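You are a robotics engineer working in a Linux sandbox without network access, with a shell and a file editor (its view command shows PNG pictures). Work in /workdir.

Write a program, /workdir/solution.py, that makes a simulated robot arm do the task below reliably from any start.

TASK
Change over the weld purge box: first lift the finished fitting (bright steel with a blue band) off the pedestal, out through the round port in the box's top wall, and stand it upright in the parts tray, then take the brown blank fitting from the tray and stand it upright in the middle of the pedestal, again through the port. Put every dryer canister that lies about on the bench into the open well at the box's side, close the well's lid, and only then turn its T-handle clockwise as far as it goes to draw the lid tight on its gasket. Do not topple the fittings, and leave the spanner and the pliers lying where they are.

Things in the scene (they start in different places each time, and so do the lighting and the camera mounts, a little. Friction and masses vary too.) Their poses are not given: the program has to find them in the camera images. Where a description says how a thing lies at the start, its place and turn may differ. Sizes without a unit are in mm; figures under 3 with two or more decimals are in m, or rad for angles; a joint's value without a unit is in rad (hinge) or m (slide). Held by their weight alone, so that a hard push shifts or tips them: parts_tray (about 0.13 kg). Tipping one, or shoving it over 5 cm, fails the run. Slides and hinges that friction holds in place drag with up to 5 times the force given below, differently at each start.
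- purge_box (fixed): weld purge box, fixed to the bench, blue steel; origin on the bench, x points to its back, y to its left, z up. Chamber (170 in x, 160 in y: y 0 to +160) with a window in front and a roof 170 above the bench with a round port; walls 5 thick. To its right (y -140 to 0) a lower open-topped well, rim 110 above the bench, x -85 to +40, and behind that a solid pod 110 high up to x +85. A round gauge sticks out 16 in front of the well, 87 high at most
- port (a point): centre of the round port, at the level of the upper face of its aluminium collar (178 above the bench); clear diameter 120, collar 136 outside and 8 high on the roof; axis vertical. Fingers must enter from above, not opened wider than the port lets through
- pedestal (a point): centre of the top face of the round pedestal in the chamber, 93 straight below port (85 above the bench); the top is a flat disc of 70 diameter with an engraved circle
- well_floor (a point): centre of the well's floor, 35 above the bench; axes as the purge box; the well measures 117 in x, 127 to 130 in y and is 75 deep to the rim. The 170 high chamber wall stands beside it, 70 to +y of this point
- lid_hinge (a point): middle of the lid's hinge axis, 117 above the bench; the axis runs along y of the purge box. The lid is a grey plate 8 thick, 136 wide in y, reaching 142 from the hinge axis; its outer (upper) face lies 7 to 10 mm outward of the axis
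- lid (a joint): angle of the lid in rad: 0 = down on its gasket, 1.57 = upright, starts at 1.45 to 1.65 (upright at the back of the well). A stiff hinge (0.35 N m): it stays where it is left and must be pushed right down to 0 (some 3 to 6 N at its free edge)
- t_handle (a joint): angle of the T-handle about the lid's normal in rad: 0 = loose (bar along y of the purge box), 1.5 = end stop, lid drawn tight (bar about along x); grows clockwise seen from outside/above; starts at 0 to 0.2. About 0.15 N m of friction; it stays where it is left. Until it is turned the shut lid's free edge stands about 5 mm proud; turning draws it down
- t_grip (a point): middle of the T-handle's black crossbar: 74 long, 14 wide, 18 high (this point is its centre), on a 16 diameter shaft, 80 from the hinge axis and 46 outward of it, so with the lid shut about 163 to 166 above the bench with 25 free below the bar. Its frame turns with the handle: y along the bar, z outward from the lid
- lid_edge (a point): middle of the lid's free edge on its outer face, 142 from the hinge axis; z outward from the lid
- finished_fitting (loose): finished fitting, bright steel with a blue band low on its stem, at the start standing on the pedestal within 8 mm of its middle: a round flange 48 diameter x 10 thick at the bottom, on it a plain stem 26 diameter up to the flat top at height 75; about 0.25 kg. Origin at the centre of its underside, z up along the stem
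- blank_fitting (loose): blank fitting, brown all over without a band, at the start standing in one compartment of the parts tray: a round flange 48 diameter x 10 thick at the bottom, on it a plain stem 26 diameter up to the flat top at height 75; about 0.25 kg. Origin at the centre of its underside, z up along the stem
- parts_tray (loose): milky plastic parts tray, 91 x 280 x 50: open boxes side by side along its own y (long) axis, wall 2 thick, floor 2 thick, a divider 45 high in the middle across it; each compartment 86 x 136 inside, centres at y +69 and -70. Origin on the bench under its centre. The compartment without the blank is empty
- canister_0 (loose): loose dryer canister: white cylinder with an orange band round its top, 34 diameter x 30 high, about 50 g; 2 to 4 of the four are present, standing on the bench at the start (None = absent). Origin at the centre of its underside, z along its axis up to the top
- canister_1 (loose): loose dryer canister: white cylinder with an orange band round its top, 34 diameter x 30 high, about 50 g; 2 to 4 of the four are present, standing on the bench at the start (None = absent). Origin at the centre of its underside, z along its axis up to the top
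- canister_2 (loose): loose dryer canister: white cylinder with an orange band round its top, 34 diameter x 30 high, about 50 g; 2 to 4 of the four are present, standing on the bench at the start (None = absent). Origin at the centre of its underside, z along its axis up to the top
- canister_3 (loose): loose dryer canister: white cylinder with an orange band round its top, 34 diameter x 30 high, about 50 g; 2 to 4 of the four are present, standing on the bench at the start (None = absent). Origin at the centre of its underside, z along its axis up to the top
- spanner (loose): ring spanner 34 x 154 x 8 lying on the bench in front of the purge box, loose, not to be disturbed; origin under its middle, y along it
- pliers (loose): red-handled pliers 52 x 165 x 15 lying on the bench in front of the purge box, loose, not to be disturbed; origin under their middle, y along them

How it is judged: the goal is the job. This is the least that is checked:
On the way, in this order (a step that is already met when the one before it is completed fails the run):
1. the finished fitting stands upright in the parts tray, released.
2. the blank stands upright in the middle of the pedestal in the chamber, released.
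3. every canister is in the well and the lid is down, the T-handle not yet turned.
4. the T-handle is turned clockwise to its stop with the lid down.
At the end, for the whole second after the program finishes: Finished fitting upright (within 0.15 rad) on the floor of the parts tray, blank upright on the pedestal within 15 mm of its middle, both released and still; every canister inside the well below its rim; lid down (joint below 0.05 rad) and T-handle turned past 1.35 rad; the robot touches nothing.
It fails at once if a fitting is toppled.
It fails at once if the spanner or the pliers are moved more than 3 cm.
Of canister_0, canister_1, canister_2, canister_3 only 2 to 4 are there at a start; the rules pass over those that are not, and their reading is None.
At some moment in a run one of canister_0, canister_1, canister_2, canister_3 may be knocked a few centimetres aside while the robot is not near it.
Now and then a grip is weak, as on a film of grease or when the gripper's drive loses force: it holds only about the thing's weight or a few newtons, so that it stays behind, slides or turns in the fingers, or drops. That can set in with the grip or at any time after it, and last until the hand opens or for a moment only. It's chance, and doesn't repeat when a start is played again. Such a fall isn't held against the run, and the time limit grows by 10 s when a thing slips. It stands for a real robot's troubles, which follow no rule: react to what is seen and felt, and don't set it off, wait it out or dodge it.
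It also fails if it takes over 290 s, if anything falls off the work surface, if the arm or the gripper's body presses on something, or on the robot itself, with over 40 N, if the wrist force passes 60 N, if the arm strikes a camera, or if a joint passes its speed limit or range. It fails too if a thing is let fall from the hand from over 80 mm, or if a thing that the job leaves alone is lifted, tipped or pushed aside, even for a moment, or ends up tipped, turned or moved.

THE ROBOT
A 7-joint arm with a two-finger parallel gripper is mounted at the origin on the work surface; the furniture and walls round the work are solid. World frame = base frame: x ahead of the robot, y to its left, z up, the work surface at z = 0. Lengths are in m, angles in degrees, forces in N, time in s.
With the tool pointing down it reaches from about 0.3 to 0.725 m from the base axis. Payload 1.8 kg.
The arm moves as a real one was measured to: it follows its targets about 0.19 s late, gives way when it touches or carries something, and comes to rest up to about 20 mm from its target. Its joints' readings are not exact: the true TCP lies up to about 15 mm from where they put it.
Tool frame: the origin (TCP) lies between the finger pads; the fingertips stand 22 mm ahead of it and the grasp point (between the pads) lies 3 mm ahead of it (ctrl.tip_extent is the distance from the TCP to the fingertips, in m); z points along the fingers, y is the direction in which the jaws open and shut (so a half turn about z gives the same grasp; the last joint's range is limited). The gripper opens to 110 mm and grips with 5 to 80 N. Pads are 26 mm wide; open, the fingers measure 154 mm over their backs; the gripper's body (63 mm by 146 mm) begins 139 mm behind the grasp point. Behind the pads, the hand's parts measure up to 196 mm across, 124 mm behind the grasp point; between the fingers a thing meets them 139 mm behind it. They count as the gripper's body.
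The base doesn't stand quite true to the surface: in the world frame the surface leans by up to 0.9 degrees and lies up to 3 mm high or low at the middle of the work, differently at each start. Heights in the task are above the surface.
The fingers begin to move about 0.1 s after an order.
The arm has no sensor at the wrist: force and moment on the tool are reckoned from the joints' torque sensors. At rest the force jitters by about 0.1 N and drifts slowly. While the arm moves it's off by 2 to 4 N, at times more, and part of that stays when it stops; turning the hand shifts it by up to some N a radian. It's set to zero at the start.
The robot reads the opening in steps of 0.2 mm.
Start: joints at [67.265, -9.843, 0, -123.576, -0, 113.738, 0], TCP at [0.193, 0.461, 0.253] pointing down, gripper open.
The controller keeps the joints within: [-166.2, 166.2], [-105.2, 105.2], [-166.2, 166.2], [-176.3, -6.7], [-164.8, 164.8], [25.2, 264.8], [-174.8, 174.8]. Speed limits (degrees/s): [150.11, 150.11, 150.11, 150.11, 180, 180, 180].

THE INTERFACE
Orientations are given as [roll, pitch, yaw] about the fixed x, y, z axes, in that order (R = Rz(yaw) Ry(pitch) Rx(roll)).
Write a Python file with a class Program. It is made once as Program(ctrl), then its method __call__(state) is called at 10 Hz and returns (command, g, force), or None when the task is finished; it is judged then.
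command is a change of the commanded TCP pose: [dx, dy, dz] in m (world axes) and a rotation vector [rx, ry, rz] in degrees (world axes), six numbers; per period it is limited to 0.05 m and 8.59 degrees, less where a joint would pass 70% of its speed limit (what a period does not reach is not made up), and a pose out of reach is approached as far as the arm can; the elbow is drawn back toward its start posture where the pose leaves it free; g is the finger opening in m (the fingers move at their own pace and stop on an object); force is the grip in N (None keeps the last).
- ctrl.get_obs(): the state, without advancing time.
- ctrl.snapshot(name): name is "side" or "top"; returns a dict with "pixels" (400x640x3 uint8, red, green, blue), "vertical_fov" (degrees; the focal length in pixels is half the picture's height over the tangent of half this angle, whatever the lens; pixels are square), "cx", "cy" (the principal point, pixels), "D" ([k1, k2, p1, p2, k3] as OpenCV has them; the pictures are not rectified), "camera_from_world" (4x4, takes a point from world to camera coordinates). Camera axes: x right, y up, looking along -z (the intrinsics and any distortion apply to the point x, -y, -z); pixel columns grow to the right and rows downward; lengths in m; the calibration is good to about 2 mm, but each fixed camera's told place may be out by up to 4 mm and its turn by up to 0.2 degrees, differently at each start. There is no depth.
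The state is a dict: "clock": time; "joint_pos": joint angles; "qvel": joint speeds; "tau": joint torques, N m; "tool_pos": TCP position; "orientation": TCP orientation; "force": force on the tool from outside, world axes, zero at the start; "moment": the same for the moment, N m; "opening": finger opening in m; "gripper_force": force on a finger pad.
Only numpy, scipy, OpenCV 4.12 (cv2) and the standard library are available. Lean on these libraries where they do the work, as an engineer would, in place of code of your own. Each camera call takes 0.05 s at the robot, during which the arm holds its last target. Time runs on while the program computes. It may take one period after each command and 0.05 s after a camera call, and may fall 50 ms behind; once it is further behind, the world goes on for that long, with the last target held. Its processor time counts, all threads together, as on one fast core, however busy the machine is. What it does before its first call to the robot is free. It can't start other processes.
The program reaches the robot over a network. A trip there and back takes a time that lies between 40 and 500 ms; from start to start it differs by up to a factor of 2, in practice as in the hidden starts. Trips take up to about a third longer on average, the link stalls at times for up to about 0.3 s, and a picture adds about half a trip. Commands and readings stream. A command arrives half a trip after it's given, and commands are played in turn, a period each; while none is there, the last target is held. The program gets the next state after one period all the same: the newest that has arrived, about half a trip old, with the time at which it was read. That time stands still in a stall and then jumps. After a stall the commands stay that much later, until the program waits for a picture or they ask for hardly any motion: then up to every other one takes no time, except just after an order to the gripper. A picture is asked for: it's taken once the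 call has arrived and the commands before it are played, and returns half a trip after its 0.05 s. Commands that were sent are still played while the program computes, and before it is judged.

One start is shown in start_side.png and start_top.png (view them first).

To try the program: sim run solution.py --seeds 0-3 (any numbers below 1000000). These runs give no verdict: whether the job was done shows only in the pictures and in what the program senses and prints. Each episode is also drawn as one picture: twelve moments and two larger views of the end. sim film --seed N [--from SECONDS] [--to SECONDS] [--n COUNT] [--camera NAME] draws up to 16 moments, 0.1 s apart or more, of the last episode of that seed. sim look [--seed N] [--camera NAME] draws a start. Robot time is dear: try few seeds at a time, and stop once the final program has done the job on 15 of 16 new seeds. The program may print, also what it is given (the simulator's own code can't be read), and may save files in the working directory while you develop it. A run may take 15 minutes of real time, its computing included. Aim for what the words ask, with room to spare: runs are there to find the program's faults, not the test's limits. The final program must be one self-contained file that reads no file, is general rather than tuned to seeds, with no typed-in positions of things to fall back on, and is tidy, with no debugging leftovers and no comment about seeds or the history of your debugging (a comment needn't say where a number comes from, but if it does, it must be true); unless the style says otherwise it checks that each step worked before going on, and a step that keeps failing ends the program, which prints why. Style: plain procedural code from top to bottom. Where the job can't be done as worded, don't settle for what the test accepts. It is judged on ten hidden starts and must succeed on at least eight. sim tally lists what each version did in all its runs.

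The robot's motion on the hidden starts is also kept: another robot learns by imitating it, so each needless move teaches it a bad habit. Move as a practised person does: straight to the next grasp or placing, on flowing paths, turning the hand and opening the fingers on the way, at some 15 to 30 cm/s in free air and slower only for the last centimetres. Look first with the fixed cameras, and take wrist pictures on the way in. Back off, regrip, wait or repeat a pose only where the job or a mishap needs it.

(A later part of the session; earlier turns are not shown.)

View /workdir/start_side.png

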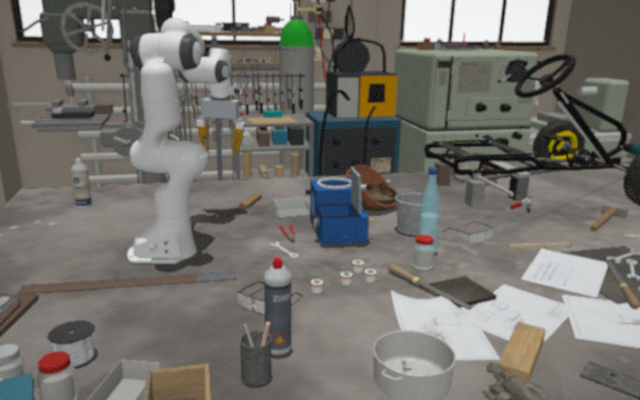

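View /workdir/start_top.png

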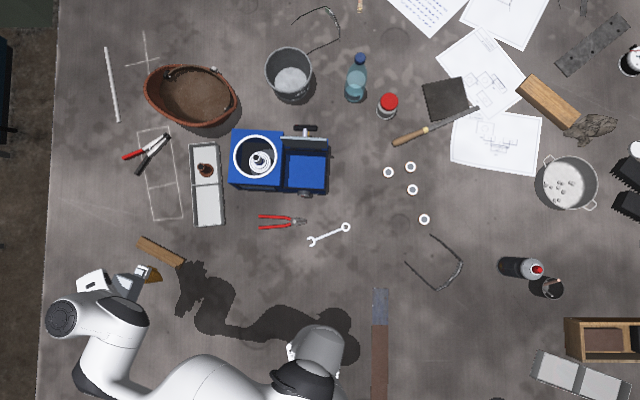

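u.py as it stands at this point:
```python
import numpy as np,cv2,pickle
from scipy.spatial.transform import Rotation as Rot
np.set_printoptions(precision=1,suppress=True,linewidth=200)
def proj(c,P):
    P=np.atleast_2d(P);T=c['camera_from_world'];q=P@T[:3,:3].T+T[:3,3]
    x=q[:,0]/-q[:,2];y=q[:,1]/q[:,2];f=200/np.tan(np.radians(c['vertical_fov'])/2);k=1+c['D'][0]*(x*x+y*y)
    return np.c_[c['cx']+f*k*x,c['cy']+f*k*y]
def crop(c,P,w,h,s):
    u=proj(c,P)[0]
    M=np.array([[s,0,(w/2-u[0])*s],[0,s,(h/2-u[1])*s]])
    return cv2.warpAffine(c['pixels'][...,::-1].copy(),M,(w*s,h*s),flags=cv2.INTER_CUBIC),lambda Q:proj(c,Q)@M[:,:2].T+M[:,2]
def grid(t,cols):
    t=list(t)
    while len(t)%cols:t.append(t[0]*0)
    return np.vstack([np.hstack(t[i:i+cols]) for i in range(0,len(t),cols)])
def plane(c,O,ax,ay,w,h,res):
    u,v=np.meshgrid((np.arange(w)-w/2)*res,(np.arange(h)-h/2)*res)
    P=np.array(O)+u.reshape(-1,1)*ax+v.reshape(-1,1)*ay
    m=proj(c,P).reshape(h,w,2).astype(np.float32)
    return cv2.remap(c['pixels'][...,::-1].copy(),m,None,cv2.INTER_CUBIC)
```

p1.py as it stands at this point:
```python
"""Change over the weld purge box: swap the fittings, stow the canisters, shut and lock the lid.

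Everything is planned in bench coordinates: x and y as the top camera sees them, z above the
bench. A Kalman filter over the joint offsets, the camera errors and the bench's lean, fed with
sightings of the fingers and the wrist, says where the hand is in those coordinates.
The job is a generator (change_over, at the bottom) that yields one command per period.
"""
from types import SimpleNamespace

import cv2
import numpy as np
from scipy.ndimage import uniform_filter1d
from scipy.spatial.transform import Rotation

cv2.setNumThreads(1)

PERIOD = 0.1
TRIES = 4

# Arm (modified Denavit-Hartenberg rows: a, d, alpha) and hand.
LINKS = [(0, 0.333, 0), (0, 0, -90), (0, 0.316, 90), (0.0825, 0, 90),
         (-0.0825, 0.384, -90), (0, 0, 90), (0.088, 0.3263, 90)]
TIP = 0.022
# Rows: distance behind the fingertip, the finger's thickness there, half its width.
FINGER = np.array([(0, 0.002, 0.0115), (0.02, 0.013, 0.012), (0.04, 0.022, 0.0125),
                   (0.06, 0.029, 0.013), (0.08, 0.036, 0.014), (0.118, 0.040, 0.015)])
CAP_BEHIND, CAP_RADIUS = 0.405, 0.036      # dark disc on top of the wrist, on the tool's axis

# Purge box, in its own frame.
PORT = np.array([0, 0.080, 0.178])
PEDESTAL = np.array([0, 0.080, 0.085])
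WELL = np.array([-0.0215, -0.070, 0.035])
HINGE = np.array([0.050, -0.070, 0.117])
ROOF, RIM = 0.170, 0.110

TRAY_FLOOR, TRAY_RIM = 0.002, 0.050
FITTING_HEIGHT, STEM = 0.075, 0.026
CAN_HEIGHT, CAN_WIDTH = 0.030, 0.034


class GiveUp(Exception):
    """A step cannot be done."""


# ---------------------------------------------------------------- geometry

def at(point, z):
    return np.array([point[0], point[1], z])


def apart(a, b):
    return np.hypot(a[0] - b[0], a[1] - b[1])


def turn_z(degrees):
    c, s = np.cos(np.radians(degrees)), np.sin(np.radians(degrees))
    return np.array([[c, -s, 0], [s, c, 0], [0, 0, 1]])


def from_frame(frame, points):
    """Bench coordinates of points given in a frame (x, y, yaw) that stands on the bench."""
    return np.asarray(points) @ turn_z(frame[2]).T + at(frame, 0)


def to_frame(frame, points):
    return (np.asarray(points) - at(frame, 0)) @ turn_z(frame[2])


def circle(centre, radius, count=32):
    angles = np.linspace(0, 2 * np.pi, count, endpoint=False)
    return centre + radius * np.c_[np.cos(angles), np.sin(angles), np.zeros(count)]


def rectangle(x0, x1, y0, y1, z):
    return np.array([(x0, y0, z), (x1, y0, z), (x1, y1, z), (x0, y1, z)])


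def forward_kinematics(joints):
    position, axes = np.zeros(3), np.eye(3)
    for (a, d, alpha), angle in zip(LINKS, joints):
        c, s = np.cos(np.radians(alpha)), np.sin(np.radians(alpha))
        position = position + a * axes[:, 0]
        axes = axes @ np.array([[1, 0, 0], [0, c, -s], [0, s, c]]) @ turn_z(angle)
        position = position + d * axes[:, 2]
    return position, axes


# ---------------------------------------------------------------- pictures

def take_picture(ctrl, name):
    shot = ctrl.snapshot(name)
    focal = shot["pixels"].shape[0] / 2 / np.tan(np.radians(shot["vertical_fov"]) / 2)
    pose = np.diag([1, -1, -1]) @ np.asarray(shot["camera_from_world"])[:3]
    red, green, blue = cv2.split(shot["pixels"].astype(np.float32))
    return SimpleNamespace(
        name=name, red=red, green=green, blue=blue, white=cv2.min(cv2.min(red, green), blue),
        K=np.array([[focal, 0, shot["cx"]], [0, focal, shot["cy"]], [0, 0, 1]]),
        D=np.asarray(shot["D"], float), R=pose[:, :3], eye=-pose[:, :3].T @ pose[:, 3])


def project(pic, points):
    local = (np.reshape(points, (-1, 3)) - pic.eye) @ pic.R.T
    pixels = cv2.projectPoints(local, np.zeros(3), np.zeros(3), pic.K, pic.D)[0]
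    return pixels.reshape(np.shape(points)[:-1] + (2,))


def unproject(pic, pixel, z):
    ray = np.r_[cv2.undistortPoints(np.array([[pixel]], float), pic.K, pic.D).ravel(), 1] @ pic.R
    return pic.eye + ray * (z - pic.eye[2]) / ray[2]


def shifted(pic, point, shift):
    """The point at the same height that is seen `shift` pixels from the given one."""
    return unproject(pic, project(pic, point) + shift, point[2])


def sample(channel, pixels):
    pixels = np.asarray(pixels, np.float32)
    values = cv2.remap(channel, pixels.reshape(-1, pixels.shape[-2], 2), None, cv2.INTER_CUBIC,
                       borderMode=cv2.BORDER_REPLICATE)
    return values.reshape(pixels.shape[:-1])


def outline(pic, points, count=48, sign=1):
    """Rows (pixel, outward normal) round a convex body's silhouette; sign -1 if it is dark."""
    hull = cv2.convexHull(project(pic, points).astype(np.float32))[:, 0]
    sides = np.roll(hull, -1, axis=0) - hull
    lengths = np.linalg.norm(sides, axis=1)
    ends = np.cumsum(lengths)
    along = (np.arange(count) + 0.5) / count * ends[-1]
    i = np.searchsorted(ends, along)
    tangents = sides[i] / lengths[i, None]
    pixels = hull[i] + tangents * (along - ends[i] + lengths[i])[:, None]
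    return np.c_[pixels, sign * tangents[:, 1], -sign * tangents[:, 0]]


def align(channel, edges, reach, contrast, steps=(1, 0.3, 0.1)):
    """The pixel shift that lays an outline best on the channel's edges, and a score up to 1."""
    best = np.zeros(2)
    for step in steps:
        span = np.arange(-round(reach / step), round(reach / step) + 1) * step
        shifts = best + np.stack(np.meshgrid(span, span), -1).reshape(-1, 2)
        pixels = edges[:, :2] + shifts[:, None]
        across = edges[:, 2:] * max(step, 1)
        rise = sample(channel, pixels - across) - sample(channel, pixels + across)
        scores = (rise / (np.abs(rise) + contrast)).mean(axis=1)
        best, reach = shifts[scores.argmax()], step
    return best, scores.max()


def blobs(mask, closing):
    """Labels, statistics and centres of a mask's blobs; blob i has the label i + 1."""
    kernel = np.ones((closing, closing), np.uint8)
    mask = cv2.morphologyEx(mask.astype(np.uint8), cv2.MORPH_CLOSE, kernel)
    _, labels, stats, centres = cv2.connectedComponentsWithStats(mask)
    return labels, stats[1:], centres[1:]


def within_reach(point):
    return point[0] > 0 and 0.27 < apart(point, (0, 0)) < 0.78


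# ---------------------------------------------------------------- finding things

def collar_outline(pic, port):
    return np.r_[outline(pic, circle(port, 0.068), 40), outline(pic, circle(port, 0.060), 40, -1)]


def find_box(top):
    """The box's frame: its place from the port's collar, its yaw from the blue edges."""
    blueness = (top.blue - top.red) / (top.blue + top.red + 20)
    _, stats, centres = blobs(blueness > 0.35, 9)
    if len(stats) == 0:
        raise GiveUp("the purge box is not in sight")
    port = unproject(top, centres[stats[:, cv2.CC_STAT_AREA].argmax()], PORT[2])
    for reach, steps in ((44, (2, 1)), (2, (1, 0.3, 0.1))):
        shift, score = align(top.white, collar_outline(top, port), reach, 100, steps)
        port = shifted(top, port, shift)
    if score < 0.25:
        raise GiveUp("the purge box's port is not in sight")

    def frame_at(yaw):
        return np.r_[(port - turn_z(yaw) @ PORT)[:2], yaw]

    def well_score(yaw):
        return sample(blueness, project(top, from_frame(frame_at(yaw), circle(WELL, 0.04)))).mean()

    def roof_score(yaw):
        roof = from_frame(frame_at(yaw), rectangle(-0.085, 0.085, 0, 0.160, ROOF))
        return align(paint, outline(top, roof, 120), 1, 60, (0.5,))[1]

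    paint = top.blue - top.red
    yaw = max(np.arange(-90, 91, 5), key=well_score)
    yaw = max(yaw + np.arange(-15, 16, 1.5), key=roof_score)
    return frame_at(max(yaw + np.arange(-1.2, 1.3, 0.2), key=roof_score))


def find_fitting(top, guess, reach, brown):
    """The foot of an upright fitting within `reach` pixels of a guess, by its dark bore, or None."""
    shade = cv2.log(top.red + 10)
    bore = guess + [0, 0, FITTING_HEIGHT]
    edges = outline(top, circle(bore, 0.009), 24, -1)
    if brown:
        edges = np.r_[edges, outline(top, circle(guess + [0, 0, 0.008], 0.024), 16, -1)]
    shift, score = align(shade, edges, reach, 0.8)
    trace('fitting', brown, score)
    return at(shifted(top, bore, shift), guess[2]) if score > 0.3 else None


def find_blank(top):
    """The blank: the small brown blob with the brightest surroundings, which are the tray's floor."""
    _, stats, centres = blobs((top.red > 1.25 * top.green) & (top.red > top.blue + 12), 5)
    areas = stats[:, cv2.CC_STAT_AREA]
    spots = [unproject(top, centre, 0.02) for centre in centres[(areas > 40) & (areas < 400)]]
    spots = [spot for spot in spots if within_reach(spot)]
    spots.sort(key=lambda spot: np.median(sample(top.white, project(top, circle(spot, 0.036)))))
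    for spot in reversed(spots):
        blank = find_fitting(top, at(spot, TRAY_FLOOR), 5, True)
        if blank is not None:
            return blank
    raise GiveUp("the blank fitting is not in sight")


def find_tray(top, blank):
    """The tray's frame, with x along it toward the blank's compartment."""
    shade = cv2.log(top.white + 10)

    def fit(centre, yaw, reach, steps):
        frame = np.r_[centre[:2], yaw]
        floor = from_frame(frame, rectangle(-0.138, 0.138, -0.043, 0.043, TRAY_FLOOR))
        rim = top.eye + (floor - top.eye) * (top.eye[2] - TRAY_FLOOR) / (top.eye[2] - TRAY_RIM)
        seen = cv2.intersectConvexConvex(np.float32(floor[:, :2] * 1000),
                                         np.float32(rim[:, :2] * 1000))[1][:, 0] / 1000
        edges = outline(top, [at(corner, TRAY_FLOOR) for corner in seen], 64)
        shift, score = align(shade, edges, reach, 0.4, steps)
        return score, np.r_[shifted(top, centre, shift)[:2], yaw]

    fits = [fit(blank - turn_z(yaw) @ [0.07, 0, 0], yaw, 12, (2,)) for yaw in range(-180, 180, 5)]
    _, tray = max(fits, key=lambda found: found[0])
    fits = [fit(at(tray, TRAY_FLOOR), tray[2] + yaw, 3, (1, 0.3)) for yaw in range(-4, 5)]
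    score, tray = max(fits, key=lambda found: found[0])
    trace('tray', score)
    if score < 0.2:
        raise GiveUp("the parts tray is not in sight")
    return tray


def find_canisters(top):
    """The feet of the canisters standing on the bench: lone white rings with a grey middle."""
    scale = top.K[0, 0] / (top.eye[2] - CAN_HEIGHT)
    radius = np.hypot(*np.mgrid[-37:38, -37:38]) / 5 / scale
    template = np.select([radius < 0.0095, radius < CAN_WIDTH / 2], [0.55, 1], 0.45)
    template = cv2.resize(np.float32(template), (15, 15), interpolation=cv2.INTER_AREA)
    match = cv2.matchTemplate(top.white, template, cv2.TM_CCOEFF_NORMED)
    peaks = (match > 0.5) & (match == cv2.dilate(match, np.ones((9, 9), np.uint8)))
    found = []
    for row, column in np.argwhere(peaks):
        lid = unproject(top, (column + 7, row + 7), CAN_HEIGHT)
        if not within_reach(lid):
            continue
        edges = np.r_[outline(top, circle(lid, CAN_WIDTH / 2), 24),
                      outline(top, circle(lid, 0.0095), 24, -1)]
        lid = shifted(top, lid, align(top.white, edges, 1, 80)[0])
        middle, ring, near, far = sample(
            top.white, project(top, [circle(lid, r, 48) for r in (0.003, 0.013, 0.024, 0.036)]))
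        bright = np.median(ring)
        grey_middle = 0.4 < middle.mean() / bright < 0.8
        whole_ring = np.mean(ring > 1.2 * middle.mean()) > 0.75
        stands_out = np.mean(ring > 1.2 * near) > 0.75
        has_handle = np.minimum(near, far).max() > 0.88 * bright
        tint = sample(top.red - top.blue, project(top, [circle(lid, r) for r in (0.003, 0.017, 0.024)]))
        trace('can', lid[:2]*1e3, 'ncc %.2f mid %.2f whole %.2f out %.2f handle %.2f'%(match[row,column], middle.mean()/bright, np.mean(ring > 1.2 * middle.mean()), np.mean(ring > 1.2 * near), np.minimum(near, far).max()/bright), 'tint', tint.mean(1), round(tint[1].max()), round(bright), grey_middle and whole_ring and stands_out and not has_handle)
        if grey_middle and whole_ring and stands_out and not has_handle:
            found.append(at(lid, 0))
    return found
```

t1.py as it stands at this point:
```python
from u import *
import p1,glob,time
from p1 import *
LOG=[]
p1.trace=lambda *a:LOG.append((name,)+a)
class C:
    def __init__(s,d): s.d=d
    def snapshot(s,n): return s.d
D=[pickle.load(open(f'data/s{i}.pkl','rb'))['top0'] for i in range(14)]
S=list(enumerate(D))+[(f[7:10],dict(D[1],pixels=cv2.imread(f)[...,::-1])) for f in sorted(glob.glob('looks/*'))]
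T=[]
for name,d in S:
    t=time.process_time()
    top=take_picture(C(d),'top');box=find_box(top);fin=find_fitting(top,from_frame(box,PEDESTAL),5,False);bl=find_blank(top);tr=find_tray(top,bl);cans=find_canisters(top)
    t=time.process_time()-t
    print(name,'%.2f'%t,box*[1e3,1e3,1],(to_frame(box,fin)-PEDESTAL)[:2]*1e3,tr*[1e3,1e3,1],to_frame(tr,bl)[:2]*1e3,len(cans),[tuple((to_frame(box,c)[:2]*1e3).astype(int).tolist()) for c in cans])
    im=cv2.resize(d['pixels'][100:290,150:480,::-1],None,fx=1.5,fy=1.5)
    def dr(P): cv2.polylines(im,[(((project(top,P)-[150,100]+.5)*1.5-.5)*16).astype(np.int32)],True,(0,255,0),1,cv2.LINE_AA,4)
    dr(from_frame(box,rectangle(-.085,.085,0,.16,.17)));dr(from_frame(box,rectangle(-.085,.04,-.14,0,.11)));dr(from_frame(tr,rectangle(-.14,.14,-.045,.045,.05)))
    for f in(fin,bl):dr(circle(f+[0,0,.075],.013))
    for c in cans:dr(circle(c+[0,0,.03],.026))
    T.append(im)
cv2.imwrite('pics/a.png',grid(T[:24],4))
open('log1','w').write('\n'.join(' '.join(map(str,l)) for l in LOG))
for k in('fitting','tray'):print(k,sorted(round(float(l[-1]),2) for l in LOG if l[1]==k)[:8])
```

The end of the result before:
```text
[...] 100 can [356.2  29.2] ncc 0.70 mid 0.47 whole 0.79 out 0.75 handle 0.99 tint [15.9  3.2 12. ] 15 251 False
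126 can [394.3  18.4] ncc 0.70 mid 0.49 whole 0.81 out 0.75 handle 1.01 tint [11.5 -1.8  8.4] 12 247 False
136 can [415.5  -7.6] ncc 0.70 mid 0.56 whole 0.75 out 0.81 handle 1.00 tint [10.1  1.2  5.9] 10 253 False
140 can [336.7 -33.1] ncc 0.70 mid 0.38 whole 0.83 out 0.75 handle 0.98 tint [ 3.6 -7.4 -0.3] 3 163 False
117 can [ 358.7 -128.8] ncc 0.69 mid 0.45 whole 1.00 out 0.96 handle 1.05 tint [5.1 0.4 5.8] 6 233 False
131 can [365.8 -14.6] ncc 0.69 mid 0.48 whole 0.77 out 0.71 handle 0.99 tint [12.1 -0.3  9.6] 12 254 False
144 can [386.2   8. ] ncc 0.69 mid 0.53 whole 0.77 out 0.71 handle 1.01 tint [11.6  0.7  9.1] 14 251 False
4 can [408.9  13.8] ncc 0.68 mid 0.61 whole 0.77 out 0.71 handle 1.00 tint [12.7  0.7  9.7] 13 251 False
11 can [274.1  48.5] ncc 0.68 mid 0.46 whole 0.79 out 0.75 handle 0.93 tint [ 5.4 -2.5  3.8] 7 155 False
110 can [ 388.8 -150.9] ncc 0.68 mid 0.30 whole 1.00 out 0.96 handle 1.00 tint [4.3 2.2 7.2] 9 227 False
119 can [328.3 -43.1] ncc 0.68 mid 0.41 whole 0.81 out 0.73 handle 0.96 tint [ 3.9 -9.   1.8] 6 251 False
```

```bash
cd /workdir; python3 - <<'E'
s=open('p1.py').read()
i=s.index('        middle, ring, near, far =')
s=s[:i]+'''        rings = project(top, [circle(lid, r) for r in (0.003, 0.013, CAN_WIDTH / 2, 0.024)])
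        middle, ring, _, around = sample(top.white, rings)
        warmth = sample(top.red - top.blue, rings).mean(axis=1)
        lone_ring = np.mean((ring > 1.15 * around) & (ring > 1.06 * middle.mean())) > 0.7
        orange_rim = warmth[2] > warmth[0] + 7 and warmth[0] < 8 and abs(warmth[1]) < 25
        if lone_ring: trace('can', lid[:2]*1e3, 'ncc %.2f'%match[row,column], np.mean((ring > 1.15 * around) & (ring > 1.06 * middle.mean())), warmth, round(np.median(ring)), round(middle.mean()), orange_rim)
        if lone_ring and orange_rim and middle.mean() > 0.35 * ring.mean():
            found.append(at(lid, 0))
    return found

'''
s=s.replace('match > 0.5','match > 0.55')
open('p1.py','w').write(s)
E
python3 t1.py >/dev/null;  python3 - <<'E'
import re
L=[l for l in open('log1') if ' can ' in l and 'True' in l]
L.sort(key=lambda l:-float(re.search(r'ncc (\S+)',l)[1]))
print(len(L)); print(''.join(L[-22:]))
E
cat > p2.py <<'E'

# ---------------------------------------------------------------- hand-eye calibration

# The unknown errors: joint offsets, each camera's shift and turn, the bench's height and lean.
JOINTS, BENCH = slice(0, 7), slice(19, 22)
CAMERA = {"top": slice(7, 13), "side": slice(13, 19)}
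ERROR_SPREAD = np.r_[[0.4] * 7, ([0.002] * 3 + [0.0017] * 3) * 2, 0.002, 0.008, 0.008]
MID_REACH = 0.5


def as_seen(errors, pic, point):
    """Where a camera's told calibration puts a point of the world."""
    shift, turn = errors[CAMERA[pic.name]].reshape(2, 3)
    return point + shift + np.cross(turn, point - pic.eye)


def bench_level(errors, point):
    return errors[BENCH] @ [1, point[0] - MID_REACH, point[1]]


def to_bench(errors, top, point):
    height = point[2] - bench_level(errors, point)
    ray = as_seen(errors, top, point) - top.eye
    return top.eye + ray * (height - top.eye[2]) / ray[2]


def hand_point(errors, joints, ahead):
    """The point of the world that lies `ahead` of the TCP on the tool's axis."""
    position, axes = forward_kinematics(joints + errors[JOINTS])
    return position + ahead * axes[:, 2]


def learn(bot, predict, measured, noise):
    """Kalman update of the errors from one measurement; outliers are passed over."""
    expected = predict(bot.errors)
    slopes = np.array([predict(bot.errors + step) - expected for step in np.diag(ERROR_SPREAD)])
    slopes = slopes.T / ERROR_SPREAD
    weight = np.linalg.inv(slopes @ bot.covariance @ slopes.T + noise ** 2 * np.eye(len(expected)))
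    surprise = measured - expected
    trace('   learn', surprise, round(surprise @ weight @ surprise, 1))
    if surprise @ weight @ surprise < 20:
        gain = bot.covariance @ slopes.T @ weight
        bot.errors = bot.errors + gain @ surprise
        bot.covariance = bot.covariance - gain @ slopes @ bot.covariance


def sight_landmark(bot, side, point, edges):
    """Tie the side camera to the top one by a white thing that both see."""
    def predict(errors):
        return project(side, as_seen(errors, side, 2 * point - to_bench(errors, bot.top, point)))

    shift, score = align(side.white, edges, 5, 40)
    trace(' landmark', shift, round(score, 2))
    if score > 0.25:
        learn(bot, predict, project(side, point) + shift, 0.4)


def sight_hand_part(bot, pic, ahead, channel, edges, least_score, noise):
    joints = bot.state["joint_pos"]

    def predict(errors):
        return project(pic, as_seen(errors, pic, hand_point(errors, joints, ahead)))

    expected = predict(bot.errors)
    edges = edges + np.r_[expected - predict(0 * bot.errors), 0, 0]
    shift, score = align(channel, edges, 8, 40)
    trace(' hand', pic.name, ahead, 'raw', expected + shift - predict(0 * bot.errors), round(score, 2))
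    if score > least_score:
        learn(bot, predict, expected + shift, noise)


def sight_fingers(bot, pic):
    position, axes = forward_kinematics(bot.state["joint_pos"])
    corners = np.array([(edge * half_width, bot.state["opening"] / 2 + back * thickness, TIP - behind)
                        for behind, thickness, half_width in FINGER
                        for edge in (-1, 1) for back in (0, 1)])
    edges = np.vstack([outline(pic, position + (corners * [1, jaw, 1]) @ axes.T) for jaw in (-1, 1)])
    root, tip = project(pic, [position - 0.1 * axes[:, 2], position])
    edges = edges[edges[:, 2:] @ (root - tip) < 0.5 * np.linalg.norm(root - tip)]
    yellow = np.minimum(pic.red, 1.3 * pic.green) - 1.15 * pic.blue
    sight_hand_part(bot, pic, -0.02, yellow, edges, 0.18, 0.5)


def sight_wrist(bot, top):
    position, axes = forward_kinematics(bot.state["joint_pos"])
    cap = position + circle(np.array([0, 0, -CAP_BEHIND]), CAP_RADIUS) @ axes.T
    sight_hand_part(bot, top, -CAP_BEHIND, top.white, outline(top, cap, 64, -1), 0.3, 0.5)

E
cat p1.py p2.py > pp.py; python3 - <<'E'
from u import *
import pp
from pp import *
class C:
    def __init__(s,d): s.d=d
    def snapshot(s,n): return s.d
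log,sh=pickle.load(open('data/ex1_509.pkl','rb'))
D=[pickle.load(open(f'data/s{i}.pkl','rb')) for i in range(14)]
S=[s for i,s in enumerate(sh) if i not in(6,10,11,12,13)]+[dict(top=d['top0'],st=d['st']) for d in D]
T=[]
for s in S:
    top=take_picture(C(s['top']),'top');p,A=forward_kinematics(s['st']['joint_pos'])
    r=[]
    for rad in np.arange(.032,.046,.0005):
        cap=p+circle(np.array([0,0,-CAP_BEHIND]),rad)@A.T
        sft,sc=align(top.white,outline(top,cap,64,-1),12,40);r.append((sc,rad,sft,cap))
    sc,rad,sft,cap=max(r,key=lambda x:x[0]);c=p-CAP_BEHIND*A[:,2]
    print(p*1e3,round(sc,2),round(rad,4),sft,'per10mm',project(top,c-.01*A[:,2])-project(top,c))
    im,f=crop(s['top'],c,60,60,5);cv2.polylines(im,[(f(cap)+sft*5).round().astype(np.int32)],True,(0,255,0));T.append(im)
cv2.imwrite('pics/b.png',grid(T,6))
E
```

View /workdir/pics/a.png

View /workdir/pics/b.png

```text
176
131 can [ 439.2 -402. ] ncc 0.86 1.0 [-20.   -5.8  21.7   5.7] 253 157 True
134 can [ 389.8 -446.5] ncc 0.86 1.0 [-9.4 -4.4 16.5 11.7] 252 153 True
6 can [ 559.2 -309.3] ncc 0.85 1.0 [-27.5  -3.8  19.7   1. ] 245 176 True
7 can [ 504.2 -287.8] ncc 0.85 1.0 [-19.9  -3.4  20.5   5. ] 253 156 True
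103 can [ 482.3 -385.2] ncc 0.85 1.0 [-17.9  -1.7  19.1   2.3] 254 157 True
128 can [ 426.5 -391.6] ncc 0.85 1.0 [-15.8  -3.4  16.3   0.9] 257 139 True
4 can [ 424.  -403.6] ncc 0.84 1.0 [-21.   -5.2   9.5   6.5] 250 172 True
9 can [ 576.2 -351.1] ncc 0.84 1.0 [-7.8 -3.5 20.   6. ] 253 197 True
9 can [ 411.6 -484.2] ncc 0.84 1.0 [-8.3 -3.1 12.8  7. ] 251 187 True
12 can [ 434.9 -293.2] ncc 0.84 1.0 [-21.5  -3.1  20.3   1.9] 252 161 True
106 can [ 499.6 -405.1] ncc 0.84 1.0 [-18.   -2.8  26.8   2. ] 254 130 True
120 can [ 504.4 -321.4] ncc 0.84 1.0 [-23.1  -4.5  17.9   2.5] 251 196 True
145 can [ 548.2 -267.7] ncc 0.84 1.0 [-18.2  -6.3  16.7   5.2] 253 160 True
5 can [ 459.7 -249.4] ncc 0.83 1.0 [-6.7 -6.5 13.9 12.5] 252 200 True
8 can [ 464.  -482.6] ncc 0.83 1.0 [-9.1 -7.8  5.9 19.9] 248 194 True
130 can [ 511.1 -429.4] ncc 0.83 1.0 [-23.1  -1.5  15.6   0.3] 253 190 True
145 can [ 525.1 -431.3] ncc 0.82 1.0 [-19.7  -5.   18.1   5.6] 251 154 True
147 can [ 529.8 -392.7] ncc 0.82 1.0 [-7.8  0.7 26.4  7.7] 250 164 True
6 can [ 486.7 -506.9] ncc 0.81 1.0 [-25.   -4.5  14.9   1.9] 243 169 True
118 can [ 474.8 -463. ] ncc 0.81 1.0 [-19.3  -3.9  20.2   5.2] 248 147 True
5 can [ 600.5 -234.8] ncc 0.80 1.0 [-5.9 -6.1 11.3 11.4] 250 191 True
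120 can [ 407.4 -492.1] ncc 0.78 1.0 [-24.   -4.   11.6   2.6] 251 187 True

[193.  460.6 251. ] 0.54 0.032 [ 1.7 -2.1] per10mm [-3.4  0.9]
[536.7 126.5 234.4] 0.62 0.032 [ 0.2 -0.1] per10mm [-1.1 -1.2]
[538.3 126.5 217.3] 0.65 0.032 [0.4 0. ] per10mm [-1.1 -1.3]
[537.7 129.1 217.2] 0.62 0.032 [0.4 0. ] per10mm [-1.1 -1.3]
[544.1 130.8 229.2] 0.65 0.032 [ 0.4 -0.2] per10mm [-1.1 -1.2]
[419.  295.8 145.1] 0.69 0.0325 [ 1.  -0.6] per10mm [-1.8 -0.6]
[ 446.8 -298.7  313.8] 0.75 0.0325 [-2.  -1.3] per10mm [ 1.7 -1. ]
[ 476.4 -327.3   83.7] 0.72 0.0325 [-1.8 -0.6] per10mm [ 1.2 -0.8]
[ 476.5 -328.2   84.3] 0.71 0.032 [-1.8 -0.5] per10mm [ 1.2 -0.8]
[ 448.1 -299.8  243.4] 0.71 0.0325 [-1.8 -1.1] per10mm [ 1.4 -0.8]
[193.  460.6 251. ] 0.54 0.032 [ 2.1 -2.9] per10mm [-3.5  0.9]
[193.  460.6 250.9] 0.58 0.032 [0.9 0.3] per10mm [-3.5  1.2]
[193.  460.6 251. ] 0.54 0.032 [ 1.7 -2.1] per10mm [-3.4  0.9]
[193.  460.6 250.9] 0.61 0.032 [ 4.  -0.5] per10mm [-3.4  0.8]
[193.  460.6 250.9] 0.58 0.032 [ 2.9 -0.4] per10mm [-3.5  1.2]
[193.  460.6 250.9] 0.6 0.032 [ 3.4 -1.2] per10mm [-3.4  0.8]
[193.  460.6 250.9] 0.59 0.032 [3.1 0.1] per10mm [-3.4  0.8]
[193.  460.6 250.9] 0.6 0.032 [3.2 0.1] per10mm [-3.7  1. ]
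[193.  460.6 250.9] 0.59 0.032 [ 2.9 -0.4] per10mm [-3.4  0.9]
[193.  460.7 250.9] 0.59 0.032 [ 2.  -3.9] per10mm [-3.3  0.8]
[193.  460.6 250.9] 0.59 0.032 [ 2.4 -1.2] per10mm [-3.3  1. ]
[193.  460.6 250.9] 0.5 0.032 [3.2 1.9] per10mm [-3.6  0.8]
[193.  460.6 250.9] 0.59 0.032 [ 1.6 -0.7] per10mm [-3.3  0.6]
[193.  460.6 250.9] 0.46 0.032 [ 2.3 -1.3] per10mm [-3.5  1.1]
```

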